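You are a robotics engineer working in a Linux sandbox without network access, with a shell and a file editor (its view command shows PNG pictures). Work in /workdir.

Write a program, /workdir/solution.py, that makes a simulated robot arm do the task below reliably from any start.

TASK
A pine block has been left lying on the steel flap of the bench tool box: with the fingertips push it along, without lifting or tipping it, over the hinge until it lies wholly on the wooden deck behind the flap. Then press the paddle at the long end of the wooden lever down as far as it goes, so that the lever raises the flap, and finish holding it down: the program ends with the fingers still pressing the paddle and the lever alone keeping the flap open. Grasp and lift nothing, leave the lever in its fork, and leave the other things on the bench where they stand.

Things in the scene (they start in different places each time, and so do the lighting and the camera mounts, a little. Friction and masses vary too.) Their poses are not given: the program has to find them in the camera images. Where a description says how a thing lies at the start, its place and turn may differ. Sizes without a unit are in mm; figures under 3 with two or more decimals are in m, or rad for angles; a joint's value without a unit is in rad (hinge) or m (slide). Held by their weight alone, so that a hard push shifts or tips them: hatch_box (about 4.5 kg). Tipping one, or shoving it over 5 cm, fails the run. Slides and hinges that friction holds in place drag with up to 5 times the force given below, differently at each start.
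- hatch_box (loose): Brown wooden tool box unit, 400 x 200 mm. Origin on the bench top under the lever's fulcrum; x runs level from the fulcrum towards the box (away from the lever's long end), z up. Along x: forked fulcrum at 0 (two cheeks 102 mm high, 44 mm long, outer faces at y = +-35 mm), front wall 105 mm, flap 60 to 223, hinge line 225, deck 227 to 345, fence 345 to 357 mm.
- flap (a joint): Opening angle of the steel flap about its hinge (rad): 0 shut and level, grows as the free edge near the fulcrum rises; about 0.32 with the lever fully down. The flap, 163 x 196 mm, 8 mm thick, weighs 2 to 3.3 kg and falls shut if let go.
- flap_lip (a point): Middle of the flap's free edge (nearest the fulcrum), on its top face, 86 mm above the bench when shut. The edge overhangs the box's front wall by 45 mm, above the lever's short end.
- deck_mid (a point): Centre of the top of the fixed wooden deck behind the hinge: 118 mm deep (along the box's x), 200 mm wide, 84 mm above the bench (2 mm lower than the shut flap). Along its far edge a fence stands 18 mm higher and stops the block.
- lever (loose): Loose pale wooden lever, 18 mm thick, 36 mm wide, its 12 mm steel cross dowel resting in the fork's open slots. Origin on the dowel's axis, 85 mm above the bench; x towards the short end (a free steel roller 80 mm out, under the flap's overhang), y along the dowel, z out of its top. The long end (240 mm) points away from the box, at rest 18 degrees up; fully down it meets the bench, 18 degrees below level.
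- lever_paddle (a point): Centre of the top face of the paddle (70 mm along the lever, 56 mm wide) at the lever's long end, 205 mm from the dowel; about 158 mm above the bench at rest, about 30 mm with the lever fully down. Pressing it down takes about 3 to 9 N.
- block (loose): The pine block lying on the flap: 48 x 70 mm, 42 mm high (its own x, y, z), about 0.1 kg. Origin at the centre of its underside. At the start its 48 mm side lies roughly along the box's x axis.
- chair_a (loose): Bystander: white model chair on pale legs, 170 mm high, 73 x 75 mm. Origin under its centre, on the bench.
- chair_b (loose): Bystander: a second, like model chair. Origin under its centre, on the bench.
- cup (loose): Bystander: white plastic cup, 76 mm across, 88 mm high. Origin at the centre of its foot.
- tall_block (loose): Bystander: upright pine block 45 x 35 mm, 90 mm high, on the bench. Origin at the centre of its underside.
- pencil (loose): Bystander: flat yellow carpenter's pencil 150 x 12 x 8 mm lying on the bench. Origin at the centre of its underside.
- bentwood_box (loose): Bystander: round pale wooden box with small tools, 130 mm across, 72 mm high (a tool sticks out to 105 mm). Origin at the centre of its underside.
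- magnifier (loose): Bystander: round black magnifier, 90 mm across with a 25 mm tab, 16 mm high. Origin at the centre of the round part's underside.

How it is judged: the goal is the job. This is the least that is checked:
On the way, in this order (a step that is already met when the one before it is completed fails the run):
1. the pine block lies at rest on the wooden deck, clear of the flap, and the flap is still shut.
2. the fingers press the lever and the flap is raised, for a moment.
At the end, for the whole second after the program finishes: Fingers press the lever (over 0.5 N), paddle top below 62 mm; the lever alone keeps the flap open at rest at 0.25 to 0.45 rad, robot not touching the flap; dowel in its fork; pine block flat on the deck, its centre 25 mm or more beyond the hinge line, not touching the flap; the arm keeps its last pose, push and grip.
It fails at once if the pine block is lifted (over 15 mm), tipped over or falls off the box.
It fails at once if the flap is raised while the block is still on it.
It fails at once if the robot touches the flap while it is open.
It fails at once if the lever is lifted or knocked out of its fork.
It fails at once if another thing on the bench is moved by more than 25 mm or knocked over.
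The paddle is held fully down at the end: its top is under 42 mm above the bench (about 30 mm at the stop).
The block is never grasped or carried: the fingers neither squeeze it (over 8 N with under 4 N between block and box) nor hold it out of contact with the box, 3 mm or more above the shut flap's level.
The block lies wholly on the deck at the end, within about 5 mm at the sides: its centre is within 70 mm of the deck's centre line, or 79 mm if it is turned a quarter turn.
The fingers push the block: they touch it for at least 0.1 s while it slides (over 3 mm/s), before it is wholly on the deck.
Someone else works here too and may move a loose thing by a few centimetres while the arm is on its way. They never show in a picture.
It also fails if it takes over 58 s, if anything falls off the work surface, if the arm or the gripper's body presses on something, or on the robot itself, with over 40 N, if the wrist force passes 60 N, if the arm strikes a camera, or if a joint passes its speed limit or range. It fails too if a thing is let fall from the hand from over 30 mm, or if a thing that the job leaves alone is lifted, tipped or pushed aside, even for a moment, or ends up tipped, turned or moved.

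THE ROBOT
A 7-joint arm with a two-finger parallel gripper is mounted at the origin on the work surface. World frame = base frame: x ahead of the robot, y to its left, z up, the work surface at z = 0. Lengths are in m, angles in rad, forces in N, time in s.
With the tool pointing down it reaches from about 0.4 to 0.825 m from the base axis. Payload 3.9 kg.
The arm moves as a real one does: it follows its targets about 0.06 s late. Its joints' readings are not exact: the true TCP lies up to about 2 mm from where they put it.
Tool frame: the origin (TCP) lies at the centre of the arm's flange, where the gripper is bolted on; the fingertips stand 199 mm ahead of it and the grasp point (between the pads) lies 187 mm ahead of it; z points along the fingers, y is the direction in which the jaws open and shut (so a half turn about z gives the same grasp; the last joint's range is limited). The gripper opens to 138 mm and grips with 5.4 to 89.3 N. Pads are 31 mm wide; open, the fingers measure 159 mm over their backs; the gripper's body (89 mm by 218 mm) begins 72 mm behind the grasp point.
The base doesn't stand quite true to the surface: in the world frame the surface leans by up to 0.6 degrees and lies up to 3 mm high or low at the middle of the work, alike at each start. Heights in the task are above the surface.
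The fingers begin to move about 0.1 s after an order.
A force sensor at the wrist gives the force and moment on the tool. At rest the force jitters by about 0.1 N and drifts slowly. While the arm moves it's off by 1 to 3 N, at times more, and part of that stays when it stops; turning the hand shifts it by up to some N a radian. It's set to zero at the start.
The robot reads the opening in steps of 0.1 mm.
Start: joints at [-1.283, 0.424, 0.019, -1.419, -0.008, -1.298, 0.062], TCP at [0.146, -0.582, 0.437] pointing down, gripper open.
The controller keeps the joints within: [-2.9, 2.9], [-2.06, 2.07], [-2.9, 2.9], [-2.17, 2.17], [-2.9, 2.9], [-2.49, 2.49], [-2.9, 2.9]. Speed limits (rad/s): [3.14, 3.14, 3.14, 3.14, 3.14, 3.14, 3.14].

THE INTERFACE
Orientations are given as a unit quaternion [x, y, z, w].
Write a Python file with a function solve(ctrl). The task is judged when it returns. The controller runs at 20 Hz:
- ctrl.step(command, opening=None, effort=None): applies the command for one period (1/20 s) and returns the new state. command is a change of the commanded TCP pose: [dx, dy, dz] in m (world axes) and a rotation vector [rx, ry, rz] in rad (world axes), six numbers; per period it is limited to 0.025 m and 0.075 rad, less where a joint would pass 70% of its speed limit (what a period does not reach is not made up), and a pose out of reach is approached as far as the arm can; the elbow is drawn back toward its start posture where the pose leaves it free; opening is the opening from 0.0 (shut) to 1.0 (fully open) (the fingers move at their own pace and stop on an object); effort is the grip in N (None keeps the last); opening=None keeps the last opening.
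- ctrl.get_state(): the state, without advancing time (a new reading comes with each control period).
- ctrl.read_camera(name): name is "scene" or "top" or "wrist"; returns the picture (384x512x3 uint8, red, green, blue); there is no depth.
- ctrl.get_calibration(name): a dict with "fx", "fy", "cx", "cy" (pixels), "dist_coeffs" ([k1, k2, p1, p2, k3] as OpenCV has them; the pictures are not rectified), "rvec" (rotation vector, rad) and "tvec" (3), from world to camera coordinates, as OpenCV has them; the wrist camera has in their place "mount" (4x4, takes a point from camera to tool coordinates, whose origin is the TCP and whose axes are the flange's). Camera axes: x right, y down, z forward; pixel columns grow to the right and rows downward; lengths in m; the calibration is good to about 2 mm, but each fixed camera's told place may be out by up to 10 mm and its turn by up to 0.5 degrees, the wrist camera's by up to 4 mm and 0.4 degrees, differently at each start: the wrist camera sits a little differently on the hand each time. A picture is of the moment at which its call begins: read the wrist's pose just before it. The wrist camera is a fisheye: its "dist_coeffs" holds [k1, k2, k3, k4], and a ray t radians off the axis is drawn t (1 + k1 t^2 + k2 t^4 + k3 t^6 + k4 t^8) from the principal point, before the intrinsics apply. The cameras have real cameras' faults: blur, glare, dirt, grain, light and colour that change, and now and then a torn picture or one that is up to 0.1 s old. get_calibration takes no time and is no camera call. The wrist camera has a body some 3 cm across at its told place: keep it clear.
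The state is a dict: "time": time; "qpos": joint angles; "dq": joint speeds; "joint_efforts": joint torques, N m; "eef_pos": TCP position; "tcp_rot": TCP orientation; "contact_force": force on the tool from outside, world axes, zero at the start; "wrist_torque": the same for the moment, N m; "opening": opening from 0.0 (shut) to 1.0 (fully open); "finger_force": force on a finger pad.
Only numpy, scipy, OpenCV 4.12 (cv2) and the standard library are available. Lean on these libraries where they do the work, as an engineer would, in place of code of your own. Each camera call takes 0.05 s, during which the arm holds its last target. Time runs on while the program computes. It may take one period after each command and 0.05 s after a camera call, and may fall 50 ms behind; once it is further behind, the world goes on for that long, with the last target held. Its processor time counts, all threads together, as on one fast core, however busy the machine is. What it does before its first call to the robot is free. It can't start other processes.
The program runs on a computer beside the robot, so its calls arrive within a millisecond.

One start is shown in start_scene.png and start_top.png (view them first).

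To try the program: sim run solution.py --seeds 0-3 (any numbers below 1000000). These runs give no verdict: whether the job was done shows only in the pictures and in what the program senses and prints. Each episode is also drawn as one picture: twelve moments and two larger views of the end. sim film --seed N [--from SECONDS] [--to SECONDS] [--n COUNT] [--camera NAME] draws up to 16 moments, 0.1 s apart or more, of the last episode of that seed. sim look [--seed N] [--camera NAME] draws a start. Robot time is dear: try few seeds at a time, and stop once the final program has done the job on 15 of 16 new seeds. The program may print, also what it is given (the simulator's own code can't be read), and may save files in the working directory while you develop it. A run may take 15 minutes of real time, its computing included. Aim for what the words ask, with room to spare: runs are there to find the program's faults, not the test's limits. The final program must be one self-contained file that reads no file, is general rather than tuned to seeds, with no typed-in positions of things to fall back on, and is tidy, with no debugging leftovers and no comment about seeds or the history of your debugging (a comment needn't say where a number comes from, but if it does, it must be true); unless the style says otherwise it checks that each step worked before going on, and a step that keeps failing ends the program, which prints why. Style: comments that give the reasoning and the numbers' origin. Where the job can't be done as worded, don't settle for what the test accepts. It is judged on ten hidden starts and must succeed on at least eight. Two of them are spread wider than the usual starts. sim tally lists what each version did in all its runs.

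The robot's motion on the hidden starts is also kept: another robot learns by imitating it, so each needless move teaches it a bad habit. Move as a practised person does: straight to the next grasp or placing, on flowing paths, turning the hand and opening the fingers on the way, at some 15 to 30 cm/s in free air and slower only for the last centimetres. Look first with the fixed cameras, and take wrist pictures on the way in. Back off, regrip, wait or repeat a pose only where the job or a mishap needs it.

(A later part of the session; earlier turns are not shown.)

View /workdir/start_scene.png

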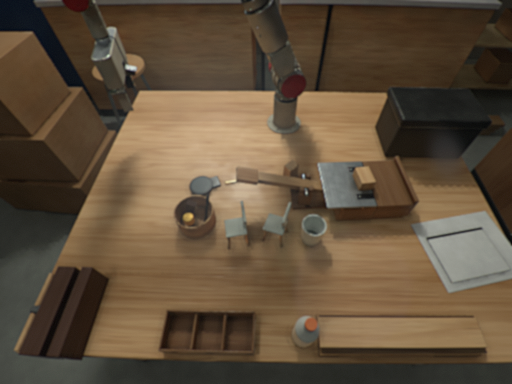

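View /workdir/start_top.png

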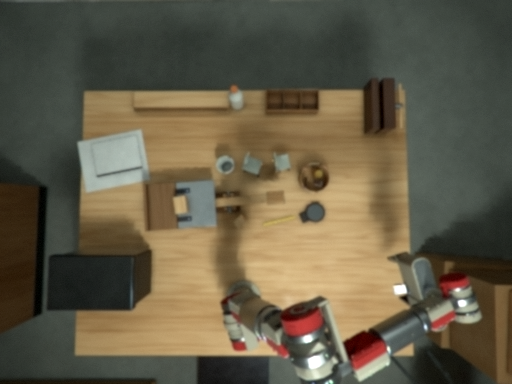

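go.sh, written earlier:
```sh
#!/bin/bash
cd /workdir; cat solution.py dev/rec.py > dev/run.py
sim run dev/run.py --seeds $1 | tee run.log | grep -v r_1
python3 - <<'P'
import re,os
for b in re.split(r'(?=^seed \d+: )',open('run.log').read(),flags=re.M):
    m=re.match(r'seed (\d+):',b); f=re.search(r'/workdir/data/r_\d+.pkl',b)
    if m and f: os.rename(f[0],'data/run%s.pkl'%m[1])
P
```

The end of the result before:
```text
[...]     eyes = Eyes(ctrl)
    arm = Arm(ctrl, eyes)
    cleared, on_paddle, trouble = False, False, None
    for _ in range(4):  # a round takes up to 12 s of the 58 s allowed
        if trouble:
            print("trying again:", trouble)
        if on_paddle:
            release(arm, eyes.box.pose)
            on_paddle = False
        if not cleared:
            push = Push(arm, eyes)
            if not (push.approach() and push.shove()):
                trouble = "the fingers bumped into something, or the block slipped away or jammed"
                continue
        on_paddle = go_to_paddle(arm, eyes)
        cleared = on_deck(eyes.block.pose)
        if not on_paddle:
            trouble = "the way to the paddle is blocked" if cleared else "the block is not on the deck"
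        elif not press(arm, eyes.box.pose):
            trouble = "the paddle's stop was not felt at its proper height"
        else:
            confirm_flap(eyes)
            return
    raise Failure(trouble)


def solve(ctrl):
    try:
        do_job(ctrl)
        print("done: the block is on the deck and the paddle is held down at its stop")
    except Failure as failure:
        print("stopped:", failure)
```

```bash
cd /workdir && cat dev/p1.py dev/p2.py | diff - solution.py && cat -n solution.py
```

```bash
cd /workdir && cat dev/go.sh dev/sm.py dev/rec.py dev/df.py
```

```text
     1	"""Push the pine block off the tool box's flap, then hold the lever down so the flap stays open.
     2	
     3	The fixed cameras find the box and the block to a centimetre or two.  The wrist camera follows
     4	both all the way in, which sharpens that to millimetres and notices if someone has moved them.
     5	Lengths are in m.  A pose is an array (x, y, z, yaw); the box's is in the world, the block's is in
     6	the box's frame, and the hand's is that of the point between the fingertips, pointing down.
     7	"""
     8	from collections import deque
     9	from itertools import cycle
    10	
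    11	import cv2
    12	import numpy as np
    13	from scipy.interpolate import BSpline
    14	from scipy.spatial.transform import Rotation
    15	
    16	cv2.setNumThreads(1)  # all threads' time is charged, and the images are too small to gain by more
    17	
    18	# ---- Sizes from the task description, in the box's frame --------------------------------------
    19	FLAP_FRONT, FLAP_BACK, FLAP_HALF, FLAP_Z, FLAP_THICK = 0.060, 0.223, 0.098, 0.086, 0.008
    20	HINGE_X, FLAP_OPEN = 0.225, 0.32
    21	DECK_FRONT, DECK_BACK, DECK_HALF, DECK_Z = 0.227, 0.345, 0.100, 0.084
    22	FENCE_BACK, FENCE_Z = 0.357, 0.102
    23	FORK_HALF_LENGTH, FORK_Z = 0.022, 0.102
    24	DOWEL_Z, LEVER_SWING = 0.085, np.radians(18)
    25	BLOCK_HALF, BLOCK_HEIGHT = np.array([0.024, 0.035]), 0.042
    26	TOP_Z = (FLAP_Z + DECK_Z) / 2
    27	BOX_MID = np.array([(FLAP_FRONT + FENCE_BACK) / 2, 0.0, 0.0])
    28	DECK_MID_X = (DECK_FRONT + DECK_BACK) / 2
    29	
    30	# ---- The robot, from its description ----------------------------------------------------------
    31	PERIOD, ARM_LAG = 0.05, 0.06
    32	MAX_STEP, MAX_TURN = 0.024, 0.072  # just inside the controller's 0.025 m and 0.075 rad a period
    33	TIP_REACH, FULL_OPENING, PAD_HALF = 0.199, 0.138, 0.0155
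    34	FINGER_THICK = (0.159 - FULL_OPENING) / 2
    35	
    36	
    37	class Failure(Exception):
    38	    """A step could not be done; the message says why."""
    39	
    40	
    41	# ---- Geometry ---------------------------------------------------------------------------------
    42	def wrap(angle, period=2 * np.pi):
    43	    return (angle + period / 2) % period - period / 2
    44	
    45	
    46	def heading(yaw):
    47	    return np.array([np.cos(yaw), np.sin(yaw)])
    48	
    49	
    50	def matrix(pose):
    51	    c, s = heading(pose[3])
    52	    return np.array([[c, -s, 0, pose[0]], [s, c, 0, pose[1]], [0, 0, 1, pose[2]], [0, 0, 0, 1]])
    53	
    54	
    55	def apply(transform, points):
    56	    return np.asarray(points) @ transform[:3, :3].T + transform[:3, 3]
    57	
    58	
    59	def compose(frame, pose):
    60	    """`pose`, given in `frame`, in the coordinates that `frame` itself is given in."""
    61	    return np.append(apply(matrix(frame), pose[:3]), frame[3] + pose[3])
    62	
    63	
    64	def relative(frame, pose):
    65	    """`pose` as seen from `frame`: the inverse of compose."""
    66	    return np.append(apply(np.linalg.inv(matrix(frame)), pose[:3]), pose[3] - frame[3])
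    67	
    68	
    69	def cuboid(xs, ys, zs):
    70	    return np.array([(x, y, z) for x in xs for y in ys for z in zs])
    71	
    72	
    73	def block_corners(block):
    74	    return apply(matrix(block), cuboid(*np.outer(BLOCK_HALF, (-1, 1)), (0, BLOCK_HEIGHT)))
    75	
    76	
    77	# ---- Pictures ---------------------------------------------------------------------------------
    78	class View:
    79	    """One picture with its camera's pose, reduced to colour channels that ignore the lighting.
    80	
    81	    Log ratios of colours cancel exposure and shadow.  `grey` is high on steel and low on any wood.
    82	    `pale` is high on pine and on the bench and low on the brown deck; its weights are such that a
    83	    white sheen on wood barely shifts it.  Pixels that show the robot's own hand are NaN.
    84	    """
    85	
    86	    def __init__(self, image, calib, state):
    87	        self.K = np.array([[calib["fx"], 0, calib["cx"]], [0, calib["fy"], calib["cy"]], [0, 0, 1]])
    88	        self.dist = np.asarray(calib["dist_coeffs"], float)
    89	        self.on_wrist = "mount" in calib
    90	        transform = np.eye(4)
    91	        if self.on_wrist:
    92	            transform[:3, :3] = Rotation.from_quat(state["tcp_rot"]).as_matrix()
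    93	            transform[:3, 3] = state["eef_pos"]
    94	            self.from_world = np.linalg.inv(transform @ calib["mount"])
    95	        else:
    96	            transform[:3, :3] = Rotation.from_rotvec(np.ravel(calib["rvec"])).as_matrix()
    97	            transform[:3, 3] = np.ravel(calib["tvec"])
    98	            self.from_world = transform
    99	        self.centre = np.linalg.inv(self.from_world)[:3, 3]
   100	
   101	        smooth = cv2.GaussianBlur(image.astype(np.float32), (5, 5), 0.8)
   102	        floor = 2 + 0.08 * image[::8, ::8].mean()  # keeps the grain of dark pixels out of the log
   103	        self.colour = cv2.transform(cv2.log(smooth + np.float32(floor)),
   104	                                    np.float32([[-1, 0.6, 0.4],      # grey
   105	                                                [-0.6, 1.02, -0.4],  # pale
   106	                                                [0, 1, 0]]))         # brightness
   107	        if self.on_wrist:
   108	            self.colour[self._hand_mask(transform, state["opening"] * FULL_OPENING)] = np.nan
   109	
   110	    def _hand_mask(self, tool, gap):
   111	        # In wrist pictures the gripper's body fills the rows from about 240 down, and the lens
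   112	        # goes dark about 250 pixels from the centre.
   113	        mask = np.ones(self.colour.shape[:2], np.uint8)
   114	        cv2.circle(mask, (round(self.K[0, 2]), round(self.K[1, 2])), 240, 0, -1)
   115	        mask[232:] = 1
   116	        slack = 0.004  # the error of the camera's told place
   117	        for side in (-1, 1):
   118	            finger = cuboid((-PAD_HALF - slack, PAD_HALF + slack),
   119	                            side * (gap / 2 + np.array([-slack, FINGER_THICK + slack])),
   120	                            (TIP_REACH - 0.08, TIP_REACH))
   121	            outline = cv2.convexHull(np.rint(self.project(apply(tool, finger))).astype(np.int32))
   122	            cv2.fillConvexPoly(mask, outline, 1)
   123	        return mask > 0
   124	
   125	    def project(self, points):
   126	        local = apply(self.from_world, points).reshape(-1, 1, 3)
   127	        if self.on_wrist:
   128	            rays = local[..., :2] / np.maximum(local[..., 2:], 1e-3)
   129	            pixels = cv2.fisheye.distortPoints(rays, self.K, self.dist)
   130	        else:
   131	            pixels = cv2.projectPoints(local, np.zeros(3), np.zeros(3), self.K, self.dist)[0]
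   132	        return pixels.reshape(*np.shape(points)[:-1], 2).astype(np.float32)
   133	
   134	    def _remap(self, columns, rows):
   135	        return cv2.remap(self.colour, columns, rows, cv2.INTER_LINEAR, borderValue=(np.nan,) * 3)
   136	
   137	    def sample(self, points):
   138	        """The channels at a grid (rows x columns x 3) of world points."""
   139	        return self._remap(self.project(points), None)
   140	
   141	    def plan(self, frame, low, high, cell):
   142	        """The plane of the box's top seen from straight above, from corner `low` to `high` of
   143	        `frame`.  Columns run along the frame's x, rows along its y."""
   144	        to_camera = self.from_world @ matrix(frame)
   145	        homography = np.column_stack([to_camera[:3, :2] * cell, apply(to_camera, [*low, TOP_Z])])
   146	        size = tuple(np.rint(np.subtract(high, low) / cell).astype(int) + 1)
   147	        lens = cv2.fisheye if self.on_wrist else cv2
   148	        return self._remap(*lens.initUndistortRectifyMap(
   149	            self.K, self.dist, np.linalg.inv(homography), np.eye(3), size, cv2.CV_32FC1))
   150	
   151	    def eye(self, frame):
   152	        """Where the camera is in `frame`."""
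   153	        return apply(np.linalg.inv(matrix(frame)), self.centre)
   154	
   155	
   156	GREY, PALE, BRIGHT = range(3)
   157	# Typical steps, measured in the pictures: from wood to steel in grey, from deck to pine in pale.
   158	CONTRAST = np.array([0.35, 0.08])
   159	
   160	
   161	def usual_colour(patch):
   162	    """Median of each channel over the visible pixels, or NaN if there are none."""
   163	    pixels = patch.reshape(-1, 3)
   164	    pixels = pixels[np.isfinite(pixels[:, 0])]
   165	    return np.median(pixels, axis=0) if len(pixels) else np.full(3, np.nan)
   166	
   167	
   168	# ---- Finding the box --------------------------------------------------------------------------
   169	FLAP_GRID = np.mgrid[0.08:0.21:0.02, -0.08:0.09:0.02, 0:1].reshape(3, -1).T  # points well inside
   170	DECK_GRID = np.mgrid[0.245:0.33:0.02, -0.08:0.09:0.02, 0:1].reshape(3, -1).T
   171	
   172	
   173	def box_outline(eye):
   174	    """Points every 8 mm along the box's colour edges as seen from `eye`, in the box's frame.
   175	
   176	    Returns the points, the level direction in which the colour rises at each, and its channel.
   177	    """
   178	    def flap_edge_z(side_face_shows):
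   179	        return FLAP_Z - FLAP_THICK * side_face_shows
   180	
   181	    front_z = flap_edge_z(eye[0] < FLAP_FRONT)
   182	    edges = [((FLAP_BACK, -FLAP_HALF, FLAP_Z), (FLAP_BACK, FLAP_HALF, FLAP_Z), (-1, 0, 0), GREY),
   183	             ((FENCE_BACK, -DECK_HALF, FENCE_Z), (FENCE_BACK, DECK_HALF, FENCE_Z), (1, 0, 0), PALE),
   184	             ((FLAP_FRONT, -FLAP_HALF, front_z), (FLAP_FRONT, FLAP_HALF, front_z), (1, 0, 0), GREY)]
   185	    for side in (-1, 1):
   186	        outside = side * eye[1] > DECK_HALF
   187	        y, z = side * FLAP_HALF, flap_edge_z(outside)
   188	        edges.append(((FLAP_FRONT, y, z), (FLAP_BACK, y, z), (0, -side, 0), GREY))
   189	        if not outside:  # from outside, the deck's edge has only the brown wall behind it
   190	            y = side * DECK_HALF
   191	            edges.append(((DECK_FRONT, y, DECK_Z), (DECK_BACK, y, DECK_Z), (0, side, 0), PALE))
   192	    rows = []
   193	    for start, end, rise, channel in edges:
   194	        count = round(np.linalg.norm(np.subtract(end, start)) / 0.008)
   195	        points = np.linspace(start, end, count + 1)[1:-1]
   196	        rows.append(np.hstack([points, np.tile([*rise, channel], (len(points), 1))]))
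   197	    rows = np.vstack(rows)
   198	    return rows[:, :3], rows[:, 3:6], rows[:, 6].astype(int)
   199	
   200	
   201	def box_evidence(plan):
   202	    """Per channel (grey, pale): its slopes along x and y and its level above the bench's, each
   203	    squashed to +-1 so that one glaring edge cannot outvote the others."""
   204	    plan = cv2.GaussianBlur(plan, (5, 5), 0.9)
   205	    level = (plan - usual_colour(plan[::4, ::4]))[..., :2] / CONTRAST.astype(np.float32)
   206	    layers = []
   207	    for channel in (GREY, PALE):
   208	        values = np.ascontiguousarray(level[..., channel])
   209	        slope = np.dstack([cv2.Sobel(values, -1, 1, 0), cv2.Sobel(values, -1, 0, 1)]) / 8
   210	        slope /= np.sqrt((slope ** 2).sum(axis=2, keepdims=True) + 0.12 ** 2)
   211	        layers += [slope[..., 0], slope[..., 1], np.tanh(2 * values)]
   212	    return np.nan_to_num(np.dstack(layers))
   213	
   214	
   215	def search_box(views, frame, low, high, yaws, cell):
   216	    """The best box pose with its middle between `low` and `high` of `frame`, and its score (<= 1).
   217	
   218	    Correlates the plan views with the box's outline, its grey flap and its brown deck.
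   219	    """
   220	    half = int(0.19 / cell) + 1  # the box's top is 0.18 from its middle to a corner
   221	    low, high = np.subtract(low, half * cell), np.add(high, half * cell)
   222	    evidence = np.mean([box_evidence(view.plan(frame, low, high, cell)) for view in views], axis=0)
   223	    points, rise, channel = box_outline(BOX_MID)
   224	    best = (-np.inf, None)
   225	    for yaw in yaws:
   226	        turn = matrix([0, 0, 0, yaw])
   227	
   228	        def cells(box_points):
   229	            return tuple(np.rint(apply(turn, box_points - BOX_MID)[:, 1::-1].T / cell).astype(int) + half)
   230	
   231	        template = np.zeros((2 * half + 1, 2 * half + 1, 6), np.float32)
   232	        for axis, part in enumerate(apply(turn, rise).T[:2]):
   233	            np.add.at(template, (*cells(points), 3 * channel + axis), 0.6 * part / len(points))
   234	        template[(*cells(FLAP_GRID), 3 * GREY + 2)] = 0.15 / len(FLAP_GRID)
   235	        template[(*cells(DECK_GRID), 3 * PALE + 2)] = -0.25 / len(DECK_GRID)
   236	        scores = sum(cv2.matchTemplate(evidence[..., i:i + 3], template[..., i:i + 3], cv2.TM_CCORR)
   237	                     for i in (0, 3))
   238	        _, score, _, where = cv2.minMaxLoc(scores)
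   239	        if score > best[0]:
   240	            origin = low + (np.array(where) + half) * cell - apply(turn, BOX_MID)[:2]
   241	            best = (score, compose(frame, np.array([*origin, 0, yaw])))
   242	    return best[1], best[0]
   243	
   244	
   245	def find_edges(view, frame, points, rise, channel, reach):
   246	    """How far along `rise` from each point its channel climbs most steeply, a weight (0..1) that
   247	    is zero where there is no edge, and whether the point is in sight."""
   248	    offsets = np.arange(-reach, reach + 1e-6, 0.0015)
   249	    colours = view.sample(apply(matrix(frame), points[:, None] + offsets[:, None] * rise[:, None]))
   250	    # The shade at the fence's foot would make a second edge: nothing counts as browner than the deck.
   251	    deck = usual_colour(view.sample(apply(matrix(frame), DECK_GRID[None] + [0, 0, DECK_Z])))
   252	    colours[..., PALE] = np.maximum(colours[..., PALE], np.nan_to_num(deck[PALE], nan=-np.inf))
   253	    profile = colours[np.arange(len(points)), :, channel] / CONTRAST[channel, None]
   254	    climb = np.nan_to_num(profile[:, 4:] - profile[:, :-4])
   255	    peak, offsets = climb.max(axis=1), offsets[2:-2]
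   256	    near_peak = np.abs(offsets - offsets[climb.argmax(axis=1), None]) < 0.005
   257	    crest = np.maximum(climb - 0.6 * peak[:, None], 0) * near_peak + 1e-9
   258	    in_sight = np.isfinite(profile[:, np.abs(np.arange(profile.shape[1]) * 0.0015 - reach) < 0.008]).all(axis=1)
   259	    weight = np.clip(4 * peak - 0.4, 0, 1) * in_sight  # full from 0.35 of a typical step
   260	    return (crest * offsets).sum(axis=1) / crest.sum(axis=1), weight, in_sight
   261	
   262	
   263	def fit_box(view, box):
   264	    """Refine a box pose on its edges.  Returns the pose and the share of the edges in sight that
   265	    fit it, counted along and across the box and taken for the worse of the two."""
   266	    # Only a close view from above tells the box's height (by its apparent size).
   267	    close = view.on_wrist and np.linalg.norm((view.eye(box) - BOX_MID)[:2]) < 0.22
< truncated lines 268-614 >
...es that draw the fingers back from whatever they touch and start them upwards."""
   615	    back = np.array([*heading(hand[3]), 0, 0]) * -0.012
   616	    return [hand + back + [0, 0, 0.008, 0], hand + 2 * back + [0, 0, 0.06, 0]]
   617	
   618	
   619	# ---- Pushing the block ------------------------------------------------------------------------
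   620	# The fingers push with their narrow edges, 18 mm apart: two contacts that fit on the block's 48 mm
   621	# face with 15 mm to spare each way and hold its turn.  The wrist camera then faces the block.
   622	PUSH_OPENING = 0.018 / FULL_OPENING
   623	HALF_SPAN = 0.009 + FINGER_THICK
   624	# Pushed 16 mm up, the block tips only at a friction of 24 / 16 = 1.5; the gripper's body, 84 mm
   625	# above the fingertips, then clears the 170 mm chairs.
   626	PUSH_Z = FLAP_Z + 0.016
   627	STAND_OFF = 0.012    # over twice the error of the block's place relative to the fingers
   628	PUSH_SPEED = 0.10    # at a friction of 0.3 the block would coast under 2 mm from this speed
   629	# Steering the block takes a force off its centre by (its 23 mm mean radius)^2 / TURN_RADIUS = 10 mm,
   630	# which the fingers' 19 mm half span provides.
   631	TURN_RADIUS = 0.055
   632	LANE = 0.030         # the block is brought this near the deck's centre line, leaving 28 mm at any turn
   633	
   634	
   635	def wanted_heading(y):
   636	    return np.clip(np.arctan2(np.clip(y, -LANE, LANE) - y, 0.04), -0.45, 0.45)
   637	
   638	
   639	def push_height(hand):
   640	    """PUSH_Z, raised by 8 mm while the fingers' rear edge is near the fork, which is just as high."""
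   641	    rear = hand[0] - PAD_HALF * np.cos(hand[3]) - HALF_SPAN * abs(np.sin(hand[3]))
   642	    return np.interp(rear - FORK_HALF_LENGTH, [0.015, 0.030], [FORK_Z + 0.008, PUSH_Z])
   643	
   644	
   645	class Push:
   646	    """One go at the block: square up to its rear face, then steer it on to the deck."""
   647	
   648	    def __init__(self, arm, eyes):
   649	        self.arm, self.eyes = arm, eyes
   650	        self.direction = None  # of the push at its start, in the box's frame
   651	        self.depth = None      # from the hand's centre to the block's while they touch
   652	
   653	    def start_pose(self):
   654	        """In the box's frame, behind the face that looks most nearly the way the block must go."""
   655	        block = self.eyes.block.pose
   656	        # A block near the hinge has little room to be steered, so it must set out the right way.
   657	        # Farther back a straighter start keeps the fingers over the box and away from the chairs.
   658	        slant = np.interp(block[0], (0.14, 0.22), (0.1, 0.4))
   659	        aim = np.clip(wanted_heading(block[1]), -slant, slant)
   660	        if self.direction is not None:  # lean towards the face already chosen, so as not to dither
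   661	            aim += np.clip(self.direction - aim, -0.15, 0.15)
   662	        self.direction = aim + wrap(block[3] - aim, np.pi / 2)
   663	        self.depth = PAD_HALF + BLOCK_HALF[round((self.direction - block[3]) / (np.pi / 2)) % 2]
   664	        hand = np.array([*(block[:2] - (self.depth + STAND_OFF) * heading(self.direction)), 0, self.direction])
   665	        hand[2] = push_height(hand)
   666	        return hand
   667	
   668	    def approach(self):
   669	        arm, eyes = self.arm, self.eyes
   670	        here = arm.pose
   671	
   672	        def distance(pose):
   673	            return np.linalg.norm((relative(eyes.box.pose, pose)[:3] - BOX_MID)[:2])
   674	
   675	        from_afar = distance(here) > 0.5
   676	
   677	        def route():
   678	            goal = self.start_pose()
   679	            behind = np.array([*heading(goal[3]), 0, 0]) * -0.010
   680	            # From afar the hand glides in along the lever, where the chairs are not.
   681	            above = [goal[0] - 0.13, goal[1] / 2] if from_afar else (goal + 3 * behind)[:2]
   682	            last = [compose(eyes.box.pose, pose) for pose in (
   683	                np.array([*above, CRUISE_Z + 0.01, goal[3]]),
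   684	                goal + 3 * behind + [0, 0, 0.07, 0], goal + behind + [0, 0, 0.006, 0], goal)]
   685	            if not from_afar:
   686	                return lift_off(here) + last
   687	            # Swing round the base instead of cutting the corner, where the arm would be cramped,
   688	            # and turn the hand evenly all the way.
   689	            ends = np.array([here, last[0]])
   690	            radius, bearing = np.hypot(*ends[:, :2].T), np.arctan2(ends[:, 1], ends[:, 0])
   691	            turn = last[0][3] - here[3]
   692	            last[0][3] -= 0.12 * turn
   693	            return [np.array([*(np.interp(share, (0, 1), radius) * heading(np.interp(share, (0, 1), bearing))),
   694	                              CRUISE_Z + 0.02, here[3] + 0.88 * share * turn]) for share in (0.33, 0.67)] + last
   695	
   696	        return arm.travel(route, PUSH_OPENING, 0.04, FLAP_Z + BLOCK_HEIGHT + 0.02,
   697	                          ready=lambda: eyes.box.sure and eyes.block.sure,
   698	                          camera=lambda: eyes.glance if distance(arm.pose) < 0.42 else None)
   699	
   700	    def shove(self):
   701	        """Push the block's centre to the deck's.  Returns False if it slips away or jams."""
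   702	        arm, eyes, box = self.arm, self.eyes, self.eyes.box.pose
   703	        hand = relative(box, arm.pose)
   704	        # Meet the block gently, the more so the less of it is left on the flap.
   705	        overlap = FLAP_BACK - block_corners(eyes.block.pose)[:, 0].min()
   706	        gentle = np.clip(overlap / 0.4, 0.015, 0.04)
   707	        turn_in_hand = eyes.block.pose[3] - hand[3]
   708	        slips, travelled, unloaded = deque([0.0, 0.0], maxlen=3), 0.0, arm.force
   709	        while True:
   710	            slip = np.median(slips)  # how far the block sits to the side of the fingers' middle
   711	            centre = hand[:2] + self.depth * heading(hand[3])
   712	            left = DECK_MID_X - centre[0]
   713	            if left < 0.001 or abs(slip) > HALF_SPAN or np.linalg.norm(arm.force - unloaded) > BUMP_FORCE:
   714	                break
   715	            look = eyes.glance if arm.picture_due() else None
   716	            stride = arm.stride(look)
   717	            bend = np.clip((wanted_heading(centre[1] + slip) - hand[3]) / 0.025, -1 / TURN_RADIUS, 1 / TURN_RADIUS)
   718	            bend *= np.clip((travelled - STAND_OFF) / 0.006, 0, 1)  # steer only once in touch
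   719	            arm.speed = min(gentle if travelled < STAND_OFF + 0.008 else PUSH_SPEED,
   720	                            arm.speed + BRAKING * stride, np.sqrt(1.5 * BRAKING * left),
   721	                            TURN_RATE / (abs(bend) + 1e-6))
   722	            advance = arm.speed * stride
   723	            # Turn about the block's centre, so that it moves straight ahead of the fingers; if it
   724	            # has slid to one side, edge over after it, by an angle well inside the friction cone.
   725	            centre += advance * heading(hand[3] + np.clip(slip / 0.06, -0.15, 0.15))
   726	            hand[3] += advance * bend
   727	            hand[:2] = centre - self.depth * heading(hand[3])
   728	            hand[2] = push_height(hand)
   729	            travelled += advance
   730	            seen = arm.move(compose(box, hand), look=look)
   731	            if seen is not None:
   732	                slips.append(seen[1])
   733	        arm.speed = 0.0
   734	        # The sightings so far are of a block on the move: start afresh from where it ought to be.
   735	        eyes.block.restart(compose(hand, np.array([self.depth, slip, TOP_Z - hand[2], turn_in_hand])))
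   736	        return left < 0.001
   737	
   738	
   739	# ---- Pressing the lever -----------------------------------------------------------------------
   740	PRESS_RADIUS = 0.200  # near the paddle's centre (205 mm), leaving 19 mm and more to either end
   741	PADDLE_RISE = 0.010   # paddle's top above the dowel's axis: (158 - 85 - 205 sin 18) / cos 18 mm
   742	PRESS_SPEED, TOUCH_SPEED, CREEP_SPEED = 0.14, 0.07, 0.02
   743	SEAT_FORCE = 6.0      # beyond what the flap needs: twice the force sensor's error
   744	MOST_PRESS = 30.0     # over three times what the paddle should take, half of what the wrist may bear
   745	
   746	
   747	def press_pose(angle):
   748	    """The hand, in the box's frame, with its shut fingers on the paddle at this lever angle.
   749	
   750	    The gripper's 218 mm body lies along the lever: across it, it would come down on the chairs.
   751	    """
   752	    cos, sin = heading(angle)
   753	    return np.array([-PRESS_RADIUS * cos + PADDLE_RISE * sin, 0.0,
   754	                     DOWEL_Z + PRESS_RADIUS * sin + PADDLE_RISE * cos, -np.pi / 2])
   755	
   756	
   757	TOUCH_Z, STOP_Z = press_pose(LEVER_SWING)[2], press_pose(-LEVER_SWING)[2]
   758	# The paddle's arc, continued 4 degrees (14 mm) past the stop to allow for errors of height.
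   759	ARC = np.array([press_pose(a) for a in np.linspace(-LEVER_SWING - np.radians(4), LEVER_SWING, 60)])
   760	
   761	
   762	def on_arc(box, z):
   763	    """The hand's pose at height `z` of the arc.  Following it, the fingers do not drag the lever."""
   764	    return compose(box, np.array([np.interp(z, ARC[:, 2], ARC[:, 0]), 0.0, z, ARC[0, 3]]))
   765	
   766	
   767	def go_to_paddle(arm, eyes):
   768	    """Cross to just above the paddle, making sure on the way that the block is on the deck."""
   769	    here = arm.pose
   770	    goal = press_pose(LEVER_SWING) + [0, 0, 0.008, 0]
   771	    near_pictures = 0
   772	
   773	    def route():
   774	        start = relative(eyes.box.pose, here)
   775	        over = [start + share * (goal - start) for share in (0.2, 0.6, 0.97)]
   776	        for pose, turned in zip(over, (0.2, 0.65, 1.0)):
   777	            pose[2:] = CRUISE_Z + 0.005, start[3] + turned * (goal[3] - start[3])
   778	        return lift_off(here) + [compose(eyes.box.pose, pose) for pose in (*over, goal + [0, 0, 0.02, 0], goal)]
   779	
   780	    def camera():
   781	        # Past the fork the block is too far for the wrist camera, but the arm no longer hides it
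   782	        # from the fixed ones: they take one picture, and every other one while there is doubt.
   783	        nonlocal near_pictures
   784	        near_pictures += relative(eyes.box.pose, arm.pose)[0] < -0.04
   785	        fixed = near_pictures == 1 or (near_pictures % 2 == 1 and not eyes.block.sure)
   786	        return eyes.oversee if fixed else eyes.glance
   787	
   788	    return arm.travel(route, 0.0, TOUCH_SPEED, goal[2] + 0.012, camera=camera,
   789	                      ready=lambda: eyes.box.sure and eyes.block.sure and on_deck(eyes.block.pose),
   790	                      give_up=lambda: eyes.block.sure and not on_deck(eyes.block.pose))
   791	
   792	
   793	def press(arm, box):
   794	    """Follow the paddle down to its stop and lean on it.  Returns whether the stop was felt at the
   795	    height where it should be."""
   796	    z, creep_z = relative(box, arm.pose)[2], STOP_Z + 0.003
   797	    unloaded, loads = arm.force[2], deque(maxlen=5)
   798	    while z > creep_z:
   799	        z -= PERIOD * min(PRESS_SPEED, np.sqrt(TOUCH_SPEED ** 2 + 2 * BRAKING * max(TOUCH_Z - 0.005 - z, 0)),
   800	                          np.sqrt(CREEP_SPEED ** 2 + 2 * BRAKING * (z - creep_z)))
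   801	        arm.move(on_arc(box, z), in_contact=True)
   802	        loads.append(arm.force[2] - unloaded)
   803	        if loads[-1] > MOST_PRESS:
   804	            return False
   805	    # Creep on until the force has stood for two periods SEAT_FORCE above what merely holds the
   806	    # flap up (9 N at most, plus the sensor's error).
   807	    seated = min(np.median(loads), 12.0) + SEAT_FORCE
   808	    while min(loads[-2], loads[-1]) < seated:
   809	        z -= CREEP_SPEED * PERIOD * (loads[-1] < seated)
   810	        if z < ARC[0, 2]:
   811	            return False
   812	        arm.move(on_arc(box, z), in_contact=True)
   813	        loads.append(arm.force[2] - unloaded)
   814	    # The joints' friction still bears part of the push and hands it over within a second, which
   815	    # was measured to end near 28 N.  Raising the target 3 mm takes that off; the fingers stay put.
   816	    for rise in (0.001, 0.002, 0.003):
   817	        arm.move(on_arc(box, z + rise), in_contact=True)
   818	    pressing = arm.force[2] - unloaded > seated - SEAT_FORCE
   819	    return pressing and relative(box, hand_pose(arm.state))[2] < STOP_Z + 0.009  # the task's 42 mm
   820	
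   821	
   822	def release(arm, box):
   823	    """Let the paddle up gently, so that the flap does not slam."""
   824	    for z in np.arange(relative(box, arm.pose)[2], TOUCH_Z + 0.015, 0.1 * PERIOD):
   825	        arm.move(on_arc(box, z))
   826	    arm.speed = 0.0
   827	
   828	
   829	def confirm_flap(eyes):
   830	    """Check the opening with the scene camera, if it could place the box before the press."""
   831	    if eyes.scene_box is None:
   832	        return
   833	    for _ in range(3):
   834	        angle = flap_angle(eyes.view("scene"), eyes.scene_box)
   835	        if angle > FLAP_OPEN / 2:
   836	            return
   837	    raise Failure(f"the paddle is held down, but the flap seems open by only {angle:.2f} rad")
   838	
   839	
   840	def do_job(ctrl):
   841	    eyes = Eyes(ctrl)
   842	    arm = Arm(ctrl, eyes)
   843	    cleared, on_paddle, trouble = False, False, None
   844	    for _ in range(4):  # a round takes up to 12 s of the 58 s allowed
   845	        if trouble:
   846	            print("trying again:", trouble)
   847	        if on_paddle:
   848	            release(arm, eyes.box.pose)
   849	            on_paddle = False
   850	        if not cleared:
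   851	            push = Push(arm, eyes)
   852	            if not (push.approach() and push.shove()):
   853	                trouble = "the fingers bumped into something, or the block slipped away or jammed"
   854	                continue
   855	        on_paddle = go_to_paddle(arm, eyes)
   856	        cleared = on_deck(eyes.block.pose)
   857	        if not on_paddle:
   858	            trouble = "the way to the paddle is blocked" if cleared else "the block is not on the deck"
   859	        elif not press(arm, eyes.box.pose):
   860	            trouble = "the paddle's stop was not felt at its proper height"
   861	        else:
   862	            confirm_flap(eyes)
   863	            return
   864	    raise Failure(trouble)
   865	
   866	
   867	def solve(ctrl):
   868	    try:
   869	        do_job(ctrl)
   870	        print("done: the block is on the deck and the paddle is held down at its stop")
   871	    except Failure as failure:
   872	        print("stopped:", failure)
```

```text
#!/bin/bash
cd /workdir; cat solution.py dev/rec.py > dev/run.py
sim run dev/run.py --seeds $1 | tee run.log | grep -v r_1
python3 - <<'P'
import re,os
for b in re.split(r'(?=^seed \d+: )',open('run.log').read(),flags=re.M):
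    m=re.match(r'seed (\d+):',b); f=re.search(r'/workdir/data/r_\d+.pkl',b)
    if m and f: os.rename(f[0],'data/run%s.pkl'%m[1])
P
import pickle,sys
exec(open('solution.py').read()); exec(open('dev/draw.py').read())
np.set_printoptions(precision=0,suppress=True,linewidth=220)
U=np.array([1e3,1e3,1e3,57.3]); out=[]
for sd in sys.argv[1:]:
    d=pickle.load(open('data/run%s.pkl'%sd,'rb')); ev=d['ev']
    print('==',sd,[(n[:5],round(b,1),bool(o)) for n,a,b,o in ev])
    P=[p for p in d['pics'] if p[3] is not None]
    t1=ev[0][2] if ev else 99; t2=ev[1][2] if len(ev)>1 else 99
    p0=d['poses'][0]; pa=[p for p in d['poses'] if p[0]<=t1][-1]; pe=d['poses'][-1]
    print('  box',p0[2]*U,pa[2]*U,pe[2]*U,' block',p0[3]*U,pa[3]*U,pe[3]*U)
    print('  miss box',[round(p[1]['time'],1) for p in P if p[3][0] is None],'miss block',[round(p[1]['time'],1) for p in P if p[3][1] is None],'scene',[p[3][1]*U for p in P if p[0]=='scene' and p[3][1] is not None])
    offs=[relative(hand_pose(p[1]),compose(*p[3]))[[0,1,3]]*U[[0,1,3]] for p in P if p[3][1] is not None and t1<p[1]['time']<t2]
    print('  push offs',' '.join('%.0f/%.0f/%.0f'%(o[0],o[1],wrap(o[2],90)) for o in offs))
    L=d['log']; q=np.array([l[0]['qpos'] for l in L]); T=np.array([l[0]['time'] for l in L]); F=np.array([l[0]['contact_force'] for l in L])
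    H=np.array([relative(p[2],hand_pose(l[0])) for l,p in zip(L,d['poses'])]); m=(T[:len(H)]>t1)&(T[:len(H)]<t2)
    tilt=max(np.degrees(np.arccos(-Rotation.from_quat(l[0]['tcp_rot']).as_matrix()[2,2])) for l in L[20:])
    E=max(np.linalg.norm(hand_pose(l[0])[:3]-p[1][:3]) for l,p in zip(L,d['poses']))
    print('  end hand',H[-1]*U,'world z %.1f'%(hand_pose(L[-1][0])[2]*1e3),'Fz end',F[-17::4,2],'Fmax %.1f'%np.abs(F).max(),'push z',H[m,2].min().round(4) if m.any() else 0,'q4 %.2f q7 %.2f tilt %.1f err %.0f'%(q[:,3].min(),q[:,6].min(),tilt,E*1e3))
    pick=[min(P,key=lambda p:abs(p[1]['time']-t)) for t in (t1-.7,t1+.1,(t1+t2)/2,t2,t2+.6)]
    for n,st,im,(box,blk) in pick:
        out.append(crop(*draw(View(im,d['cal'][n],st),im,pe[2] if box is None else box,blk,1.1),280,260,'%s %.2f'%(sd,st['time'])))
    n,st,im,_=d['pics'][-3]; v=View(im,d['cal'][n],st); c=v.project(apply(matrix(pe[2]),np.array([[.04,0,.08]])))[0]
    im=(im*min(3,120/im[100:300,150:400].mean())).clip(0,255).astype('u1')
    out.append(crop(cv2.resize(im[...,::-1],None,fx=2,fy=2,interpolation=cv2.INTER_CUBIC),c*2,560,260))
cv2.imwrite('m.png',np.vstack([np.hstack(out[i:i+6]) for i in range(0,len(out),6)]))

import pickle as _pk, time as _tm
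_solve=solve
class _Rec:
    def __init__(s,c): s.c=c; s.log=[]; s.pics=[]; s.ev=[]
    def step(s,cmd,opening=None,effort=None):
        st=s.c.step(cmd,opening=opening,effort=effort); s.log.append((st,np.array(cmd))); return st
    def get_state(s): return s.c.get_state()
    def get_calibration(s,n): return s.c.get_calibration(n)
    def read_camera(s,n):
        st=s.c.get_state(); im=s.c.read_camera(n); s.pics.append([n,st,im,None]); return im
def solve(ctrl):
    r=_Rec(ctrl); g=globals(); poses=[]
    def hook(obj,name):
        f=getattr(obj,name) if obj else g[name]
        def w(*a,**k):
            t=ctrl.get_state()['time']; o=f(*a,**k); r.ev.append((name,t,ctrl.get_state()['time'],o if isinstance(o,(bool,np.bool_)) else None)); return o
        setattr(obj,name,w) if obj else g.__setitem__(name,w)
    for o,n in ((Push,'approach'),(Push,'shove'),(None,'go_to_paddle'),(None,'press')):
        if o or n in g: hook(o,n)
    L=Eyes.locate
    def loc(self,v):
        o=L(self,v); r.pics[-1][3]=o; return o
    Eyes.locate=loc
    M=Arm.move
    def mv(self,pose,*a,**k):
        o=M(self,pose,*a,**k); poses.append((self.time,np.array(pose),self.eyes.box.pose.copy(),self.eyes.block.pose.copy())); return o
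    Arm.move=mv
    try: _solve(r)
    finally:
        end=len(r.log)
        for n in ('scene','top','wrist'): r.read_camera(n)
        for i in range(16): r.step(np.zeros(6))
        f='/workdir/data/r_%d.pkl'%_tm.time_ns()
        _pk.dump(dict(log=r.log,pics=r.pics,ev=r.ev,poses=poses,end=end,cal={n:ctrl.get_calibration(n) for n in ('top','scene','wrist')}),open(f,'wb')); print(f)
import pickle,sys,cv2,numpy as np
out=[]
for sd in sys.argv[1:]:
    d=pickle.load(open('data/run%s.pkl'%sd,'rb')); S=[p[2] for p in d['pics'] if p[0]=='scene']
    a,b=[cv2.cvtColor(x,cv2.COLOR_RGB2GRAY)[110:320,130:470].astype('f4') for x in (S[0],S[-1])]
    a*=130/np.median(a); b*=130/np.median(b)
    o=cv2.resize(np.dstack([a,a,b]).clip(0,255).astype('u1'),None,fx=1.45,fy=1.45,interpolation=cv2.INTER_CUBIC); cv2.putText(o,sd,(3,20),0,.7,(0,255,255),2); out.append(o)
out+=[out[0]*0]*(-len(out)%4)
cv2.imwrite('m2.png',np.vstack([np.hstack(out[i:i+4]) for i in range(0,len(out),4)]))
```

```bash
cd /workdir && sed -n 263,616p solution.py
```

```text
def fit_box(view, box):
    """Refine a box pose on its edges.  Returns the pose and the share of the edges in sight that
    fit it, counted along and across the box and taken for the worse of the two."""
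    # Only a close view from above tells the box's height (by its apparent size).
    close = view.on_wrist and np.linalg.norm((view.eye(box) - BOX_MID)[:2]) < 0.22
    prior = np.diag([0.02, 0.02, 0.5 if close else 1e3, 1e-4])  # keeps unseen directions in place
    for reach in (0.024, 0.012):
        eye = view.eye(box)
        points, rise, channel = box_outline(eye)
        shift, weight, in_sight = find_edges(view, box, points, rise, channel, reach)
        # How each edge would seem to shift for a change of x, y, z and yaw.  Raising the box moves
        # its edges away from the spot below the camera.
        spread = ((points - eye) * rise).sum(axis=1) / (eye[2] - points[:, 2])
        swing = points[:, 0] * rise[:, 1] - points[:, 1] * rise[:, 0]
        jacobian = np.column_stack([rise[:, :2], spread, swing])
        error = np.zeros(len(points))
        for scale in (0.008, 0.004, 0.002, 0.002, 0.002):  # reweighted least squares
            weighted = jacobian.T * (weight / (1 + (error / scale) ** 2) ** 2)
            change = np.linalg.solve(weighted @ jacobian + prior, weighted @ shift)
            error = shift - jacobian @ change
        box = compose(box, change)
    fits, across = (weight > 0.2) & (np.abs(error) < 0.005), rise[:, 0] != 0
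    return box, min(fits[group].sum() / max(in_sight[group].sum(), 25) for group in (across, ~across))


# ---- Finding the block ------------------------------------------------------------------------
BLOCK_LOW, BLOCK_HIGH, BLOCK_CELL = np.array([0.0, -0.17]), np.array([0.44, 0.17]), 0.0025


def block_evidence(view, box):
    """A plan of the box's top in three layers.

    The first is +1 where the top has pine's colour, -1 where the flap's or the deck's, 0 where it
    is hidden or off the box; the bench has nearly pine's colour and serves as a sample.  The other
    two are the cosine and sine of twice the direction of any edge, whichever way its colours step.
    """
    plan = view.plan(box, BLOCK_LOW, BLOCK_HIGH, BLOCK_CELL)
    x, y = np.meshgrid(*(BLOCK_LOW[i] + BLOCK_CELL * np.arange(plan.shape[1 - i]) for i in (0, 1)))
    eye = view.eye(box)
    fence_end = eye[0] + (FENCE_BACK - eye[0]) * (eye[2] - TOP_Z) / (eye[2] - FENCE_Z)
    inside = np.abs(y) < FLAP_HALF - 0.003
    far_side = y * eye[1] <= 0  # on the near side the box's wall may hide the bench
    bench = usual_colour(plan[far_side & (np.abs(y) > DECK_HALF + 0.02) & (x < DECK_MID_X)][::5])
    pine = np.zeros(x.shape, np.float32)
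    for area, channel, sign in ((inside & (x > FLAP_FRONT + 0.003) & (x < FLAP_BACK - 0.002), GREY, -1),
                                (inside & (x > DECK_FRONT + 0.002) & (x < fence_end - 0.003), PALE, 1)):
        ground = usual_colour(plan[area][::5])[channel]
        step = sign * np.fmax(sign * (bench[channel] - ground), 0.5 * CONTRAST[channel])
        pine[area] = np.clip(4 * ((plan[area][:, channel] - ground) / step - 0.45), -1, 1)

    smooth = cv2.GaussianBlur(plan / np.float32([0.35, 0.15, 0.5]), (5, 5), 1.0)  # in typical steps
    along, across = cv2.Sobel(smooth, -1, 1, 0) / 8, cv2.Sobel(smooth, -1, 0, 1) / 8
    xx, yy, xy = (cv2.transform(product, np.ones((1, 3))) for product in (along ** 2, across ** 2, along * across))
    strength = xx + yy + 0.1 ** 2
    return np.nan_to_num(np.dstack([pine, (xx - yy) / strength, 2 * xy / strength]))


def block_template(corners, half, side_weight):
    """The block in block_evidence's three layers, from its corners on the plan (in cells from the
    template's middle).  The layers are scaled so that a perfect top face scores 1."""
    def fill(layer, points, value):
        cv2.fillConvexPoly(layer, cv2.convexHull(np.rint(16 * (points + half)).astype(np.int32)), value, shift=4)

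    area = np.zeros((2 * half + 1, 2 * half + 1), np.float32)
    top = corners[[1, 3, 7, 5]]
    fill(area, corners, side_weight)
    fill(area, top, 1.0)
    edges = np.zeros((*area.shape, 2), np.float32)
    for start, end in zip(top, np.roll(top, 1, axis=0)):
        normal = np.arctan2(*(end - start)[::-1]) + np.pi / 2
        ends = np.rint(16 * (np.array([start, end]) + half)).astype(int)
        cv2.line(edges, *ends.tolist(), heading(2 * normal).tolist(), shift=4)
    return np.dstack([0.5 * area / (area == 1).sum(), 0.5 * edges / np.linalg.norm(edges, axis=2).sum()]).astype(np.float32)


def find_block(view, box):
    """The block's pose on the box, and how well it matches (<= 1).

    Its top face decides: the shaded sides can be as brown as the deck, so they count for less.
    On the plan, the top face is enlarged by `zoom` about the spot below the camera.
    """
    evidence, eye = block_evidence(view, box), view.eye(box)
    zoom = (eye[2] - TOP_Z) / (eye[2] - TOP_Z - BLOCK_HEIGHT)

    def match(image, origin, cell, block, turns, half, side_weight):
        best = (None, -np.inf)
        for yaw in block[3] + np.radians(turns):
            corners = block_corners([*block[:3], yaw])[:, :2]
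            corners[1::2] = eye[:2] + zoom * (corners[1::2] - eye[:2])
            template = block_template((corners - corners[1::2].mean(axis=0)) / cell, half, side_weight)
            _, score, _, where = cv2.minMaxLoc(cv2.matchTemplate(image, template, cv2.TM_CCORR))
            if score > best[1]:
                top = origin + cell * (np.array(where) + half)
                best = (np.array([*(eye[:2] + (top - eye[:2]) / zoom), TOP_Z, yaw]), score)
        return best

    # The top face alone over the whole box at half resolution, then the whole block close by.
    half = int(zoom * np.linalg.norm(BLOCK_HALF) / BLOCK_CELL) + 2
    block, _ = match(cv2.pyrDown(evidence), BLOCK_LOW, 2 * BLOCK_CELL, np.array([*eye[:2], TOP_Z, 0]),
                     np.arange(-90, 90, 12), half // 2 + 1, 0.0)
    half, reach = half + 6, 4
    corner = np.rint((eye[:2] + zoom * (block[:2] - eye[:2]) - BLOCK_LOW) / BLOCK_CELL) - half - reach
    window = cv2.warpAffine(evidence, np.column_stack([np.eye(2), -corner]), (2 * (half + reach) + 1,) * 2)
    return match(window, BLOCK_LOW + BLOCK_CELL * corner, BLOCK_CELL, block, np.arange(-9, 10, 3), half, 0.3)


def flap_angle(view, box):
    """The opening angle at which the flap's two side edges best match a picture."""
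    angles = np.arange(0, 0.55, 0.02)
    angle, radius, side = np.meshgrid(angles, np.linspace(0.06, 0.155, 12), (-1, 1), indexing="ij")
    grey = []
    for y in (FLAP_HALF - 0.006, FLAP_HALF + 0.006):  # just inside and just outside the edge
        points = np.stack([HINGE_X - radius * np.cos(angle), side * y,
                           FLAP_Z - FLAP_THICK / 2 + radius * np.sin(angle)], axis=-1)
        grey.append(view.sample(apply(matrix(box), points.reshape(len(angles), -1, 3)))[..., GREY])
    return angles[np.nan_to_num(grey[0] - grey[1]).sum(axis=1).argmax()]


# ---- Keeping track ----------------------------------------------------------------------------
FAIR_BOX_FIT = 0.45      # clear views fit 0.8 of the outline and more
FAIR_BLOCK_SCORE = 0.35  # clear views score 0.6 and more, wood grain and glare about 0.2


class Track:
    """A pose that changes only when two of the last three sightings agree.  One torn or late
    picture therefore cannot lead the hand astray; it only leaves the track unsure for a moment."""

    def __init__(self, pose, tolerance, radius, symmetry):
        """`radius` converts a turn into the shift of the thing's rim; `symmetry` is the turn after
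        which it looks the same."""
        self.tolerance, self.scale, self.symmetry = tolerance, np.array([1, 1, 0, radius]), symmetry
        self.restart(pose)

    def restart(self, guess):
        self.pose, self.sure = guess, False
        self.sightings = deque(maxlen=3)

    def add(self, pose):
        pose = np.append(pose[:3], self.pose[3] + wrap(pose[3] - self.pose[3], self.symmetry))
        self.sightings.append(pose)
        agreeing = [other for other in self.sightings
                    if np.linalg.norm((other - pose) * self.scale) < self.tolerance]
        self.sure = len(agreeing) >= 2
        if self.sure:
            self.pose = np.median(agreeing, axis=0)


class Eyes:
    """Where the box (in the world) and the block (on the box) are."""

    def __init__(self, ctrl):
        self.ctrl = ctrl
        self.fixed_cameras = cycle(("scene", "top"))
        self.scene_box = None  # the box as the scene camera, with its own errors, last placed it
        for _ in range(3):
            views = [self.view("top"), self.view("scene")]
            # Search wherever the arm could reach it, at any turn.  The box scores about 0.8.
            box, score = search_box(views, np.zeros(4), (0.25, -0.6), (0.9, 0.6),
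                                    np.radians(np.arange(-180, 180, 6)), 0.012)
            box[3] = wrap(box[3] - np.pi / 2) + np.pi / 2  # the turn that the last joint can make
            fits, shares = zip(*(fit_box(view, fit_box(view, box)[0]) for view in views))
            if score > 0.55 and max(shares) > FAIR_BOX_FIT:
                break
        else:
            raise Failure("the fixed cameras do not show the tool box")
        # Sightings of the box scatter more than the block's on it: they carry the camera's errors.
        self.box = Track(np.average(fits, axis=0, weights=np.square(shares)), 0.012, 0.15, 2 * np.pi)
        blocks = [find_block(view, fit) for view, fit in zip(views, fits)]
        self.block = Track(max(blocks, key=lambda found: found[1])[0], 0.009, 0.04, np.pi)
        for block, score in blocks:
            if score > FAIR_BLOCK_SCORE:
                self.block.add(block)

    def view(self, name):
        state = self.ctrl.get_state()
        return View(self.ctrl.read_camera(name), self.ctrl.get_calibration(name), state)

    def locate(self, view):
        """The box and the block in one picture, each None unless it is well seen."""
        box, share = fit_box(view, self.box.pose)
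        if share < 0.55:  # perhaps it was moved: search "a few centimetres" around
            rough, _ = search_box([view], self.box.pose, BOX_MID[:2] - 0.08, BOX_MID[:2] + 0.08,
                                  np.radians(np.arange(-18, 19, 6)), 0.01)
            box, share = max((box, share), fit_box(view, rough), key=lambda fit: fit[1])
        if share < FAIR_BOX_FIT:
            return None, None
        eye = view.eye(box)
        if view.on_wrist and np.linalg.norm(eye[:2] - self.block.pose[:2]) > 1.2 * (eye[2] - TOP_Z):
            return box, None  # the block is too small and slanted in the fisheye's rim
        block, score = find_block(view, box)
        return box, block if score > FAIR_BLOCK_SCORE else None

    def glance(self):
        """Update both tracks from a wrist picture.  Returns the block as seen from the hand."""
        hand = hand_pose(self.ctrl.get_state())
        box, block = self.locate(self.view("wrist"))
        if box is not None:
            self.box.add(box)
        if block is None:
            return None
        self.block.add(block)
        return relative(hand, compose(box, block))

    def oversee(self):
        """Update the block's track from a fixed camera, whose errors cancel in the box's frame."""
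        name = next(self.fixed_cameras)
        box, block = self.locate(self.view(name))
        if name == "scene":
            self.scene_box = box
        if block is not None:
            self.block.add(block)


def on_deck(block):
    """Whether the block lies wholly on the deck; the 5 mm are for the error of the sighting."""
    corners = block_corners(block)
    return corners[:, 0].min() > DECK_FRONT + 0.005 and np.abs(corners[:, 1]).max() < DECK_HALF + 0.005


# ---- Moving -----------------------------------------------------------------------------------
# The base joint was measured to ring at 1.35 Hz, which throws the hand 14 mm off per m/s^2:
# hence the gentle braking and cornering.
CRUISE, ACCELERATION, BRAKING, CORNERING = 0.28, 0.5, 0.3, 0.45
PICTURE_INTERVAL = 0.25
TURN_RATE = MAX_TURN / (1.5 * PERIOD)  # the steps next to a picture are one and a half times as long
CRUISE_Z = 0.215   # fingertips 45 mm above the chairs and the raised end of the lever
BUMP_FORCE = 15.0  # twice the sensor's worst error seen in motion, well below the 40 N allowed


def hand_pose(state):
    rotation = Rotation.from_quat(state["tcp_rot"]).as_matrix()
    return np.append(state["eef_pos"] + TIP_REACH * rotation[:, 2], np.arctan2(rotation[1, 0], rotation[0, 0]))


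def speed_profile(path, end_speed):
    """Distance along a sampled path, and the highest speed at each sample from which the hand can
    still brake for the bends, the fast turns and the end that lie ahead."""
    along = np.r_[0, np.cumsum(np.linalg.norm(np.diff(path[:, :3], axis=0), axis=1) + 1e-7)]
    slope = np.gradient(path, along, axis=0)
    bend = np.linalg.norm(np.gradient(slope[:, :3], along, axis=0), axis=1)
    limit = np.minimum(np.sqrt(CORNERING / (bend + 1e-6)), TURN_RATE / (np.abs(slope[:, 3]) + 1e-6))
    limit = np.clip(limit, 0.02, CRUISE)
    limit[-1] = end_speed
    budget = np.minimum.accumulate((limit ** 2 + 2 * BRAKING * along)[::-1])[::-1]
    return along, np.sqrt(budget - 2 * BRAKING * along)


class Arm:
    """Leads the downward hand along a stream of poses, with wrist pictures in between."""

    def __init__(self, ctrl, eyes):
        self.ctrl, self.eyes = ctrl, eyes
        self.state = ctrl.get_state()
        self.pose = hand_pose(self.state)  # where the hand has been sent
        self.expected = self.pose.copy()   # where it should be by now, given its lag
        self.last_picture, self.just_looked = -np.inf, False
        self.speed = 0.0

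    @property
    def time(self):
        return self.state["time"]

    @property
    def force(self):
        return np.asarray(self.state["contact_force"])

    def picture_due(self):
        """Whether to take a picture after the coming step (the two take a period each)."""
        return self.time - self.last_picture > PICTURE_INTERVAL - 2.5 * PERIOD

    def stride(self, look):
        """The time that the next step must cover.  The target stands still during a picture, so
        the steps before and after it make up half a period each and the motion stays even."""
        return PERIOD * (1 + 0.5 * bool(look) + 0.5 * self.just_looked)

    def move(self, pose, opening=None, look=None, in_contact=False):
        """One step to `pose`, then the call `look` (one picture), whose result is returned."""
        change = pose - self.pose
        change /= max(1, np.linalg.norm(change[:3]) / MAX_STEP, abs(change[3]) / MAX_TURN)
        step = np.array([*change[:3], 0, 0, change[3]])
        if not in_contact:  # where the trim would mistake the load for an error
            step += self._trim()
        self.ctrl.step(step, opening=opening)
        self.pose = self.pose + change
        seen = look() if look else None
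        before, self.state = self.time, self.ctrl.get_state()
        periods = (self.time - before) / PERIOD
        self.expected += (self.pose - self.expected) * (1 - (ARM_LAG / (ARM_LAG + PERIOD)) ** periods)
        self.just_looked = bool(look)
        if look:
            self.last_picture = self.time
        return seen

    def _trim(self):
        """The controller takes only changes and drops what it does not reach, so a small share of
        the difference between the expected and the measured pose is added to each step: smaller
        still in the level, where more would feed the ringing."""
        offset = self.expected[:3] + [0, 0, TIP_REACH] - self.state["eef_pos"]
        down = Rotation.from_euler("xz", [np.pi, self.expected[3]])
        tilt = (down * Rotation.from_quat(self.state["tcp_rot"]).inv()).as_rotvec()
        return np.concatenate([[0.03, 0.03, 0.06] * offset, 0.06 * tilt])

    def travel(self, route, opening, end_speed, gate_z, ready, camera, give_up=lambda: False):
        """Follow a B-spline from here through the control poses that `route()` returns.

        The route is asked anew at each step, so the path bends smoothly when the things turn out
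        to lie elsewhere.  `camera()` says which picture to take when one is due, if any.  The hand
        comes down below `gate_z` only once `ready()`.  Returns False if it bumped into something
        or braked to a halt because of `give_up()`.
        """
        start, eased = self.pose, np.array(route())
        controls = eased.copy()
        knots = np.r_[0, 0, 0, np.linspace(0, 1, len(controls) - 1), 1, 1, 1]
        grid = np.linspace(0, 1, 300)
        progress, waited, unloaded = 0.0, 0.0, self.force
        while progress < 1:
            wanted = np.array(route())
            # Ease the path over to the new one, at up to 0.12 m/s and 0.6 rad/s, with no jump in speed.
            most = PERIOD * np.array([0.12, 0.12, 0.12, 0.6])
            eased += np.clip(0.35 * (wanted - eased), -most, most)
            controls += 0.35 * (eased - controls)
            spline = BSpline(knots, np.vstack([start, controls]), 3)
            path = spline(grid)
            along, allowed = speed_profile(path, end_speed)
            done = np.interp(progress, grid, along)
            look = camera() if self.picture_due() else None
            stride = self.stride(look)
            if give_up():
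                self.speed = max(self.speed - ACCELERATION * stride, 0.0)
                if self.speed == 0:
                    return False
            else:
                self.speed = min(self.speed + ACCELERATION * stride,
                                 np.interp(done + self.speed * stride / 2, along, allowed))
            to_gate = along[np.flatnonzero(path[:, 2] > self.eyes.box.pose[2] + gate_z)[-1]] - done
            settled = np.linalg.norm((wanted - controls)[-1] * [1, 1, 1, 0.05]) < 0.008
            if to_gate > -0.002 and not (settled and ready()):
                to_gate = max(to_gate, 0)
                self.speed = min(self.speed, np.sqrt(2 * ACCELERATION * to_gate), to_gate / stride)
                waited += stride * (to_gate < 0.002)
                if waited > 4:
                    raise Failure("the cameras give no steady sight of the box and the block")
            progress = np.interp(done + self.speed * stride, along, grid)
            self.move(spline(progress), opening, look)
            if np.linalg.norm(self.force - unloaded) > BUMP_FORCE:
                self.speed = 0.0
                return False
        return True


def lift_off(hand):
    """Control poses that draw the fingers back from whatever they touch and start them upwards."""
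    back = np.array([*heading(hand[3]), 0, 0]) * -0.012
    return [hand + back + [0, 0, 0.008, 0], hand + 2 * back + [0, 0, 0.06, 0]]
```

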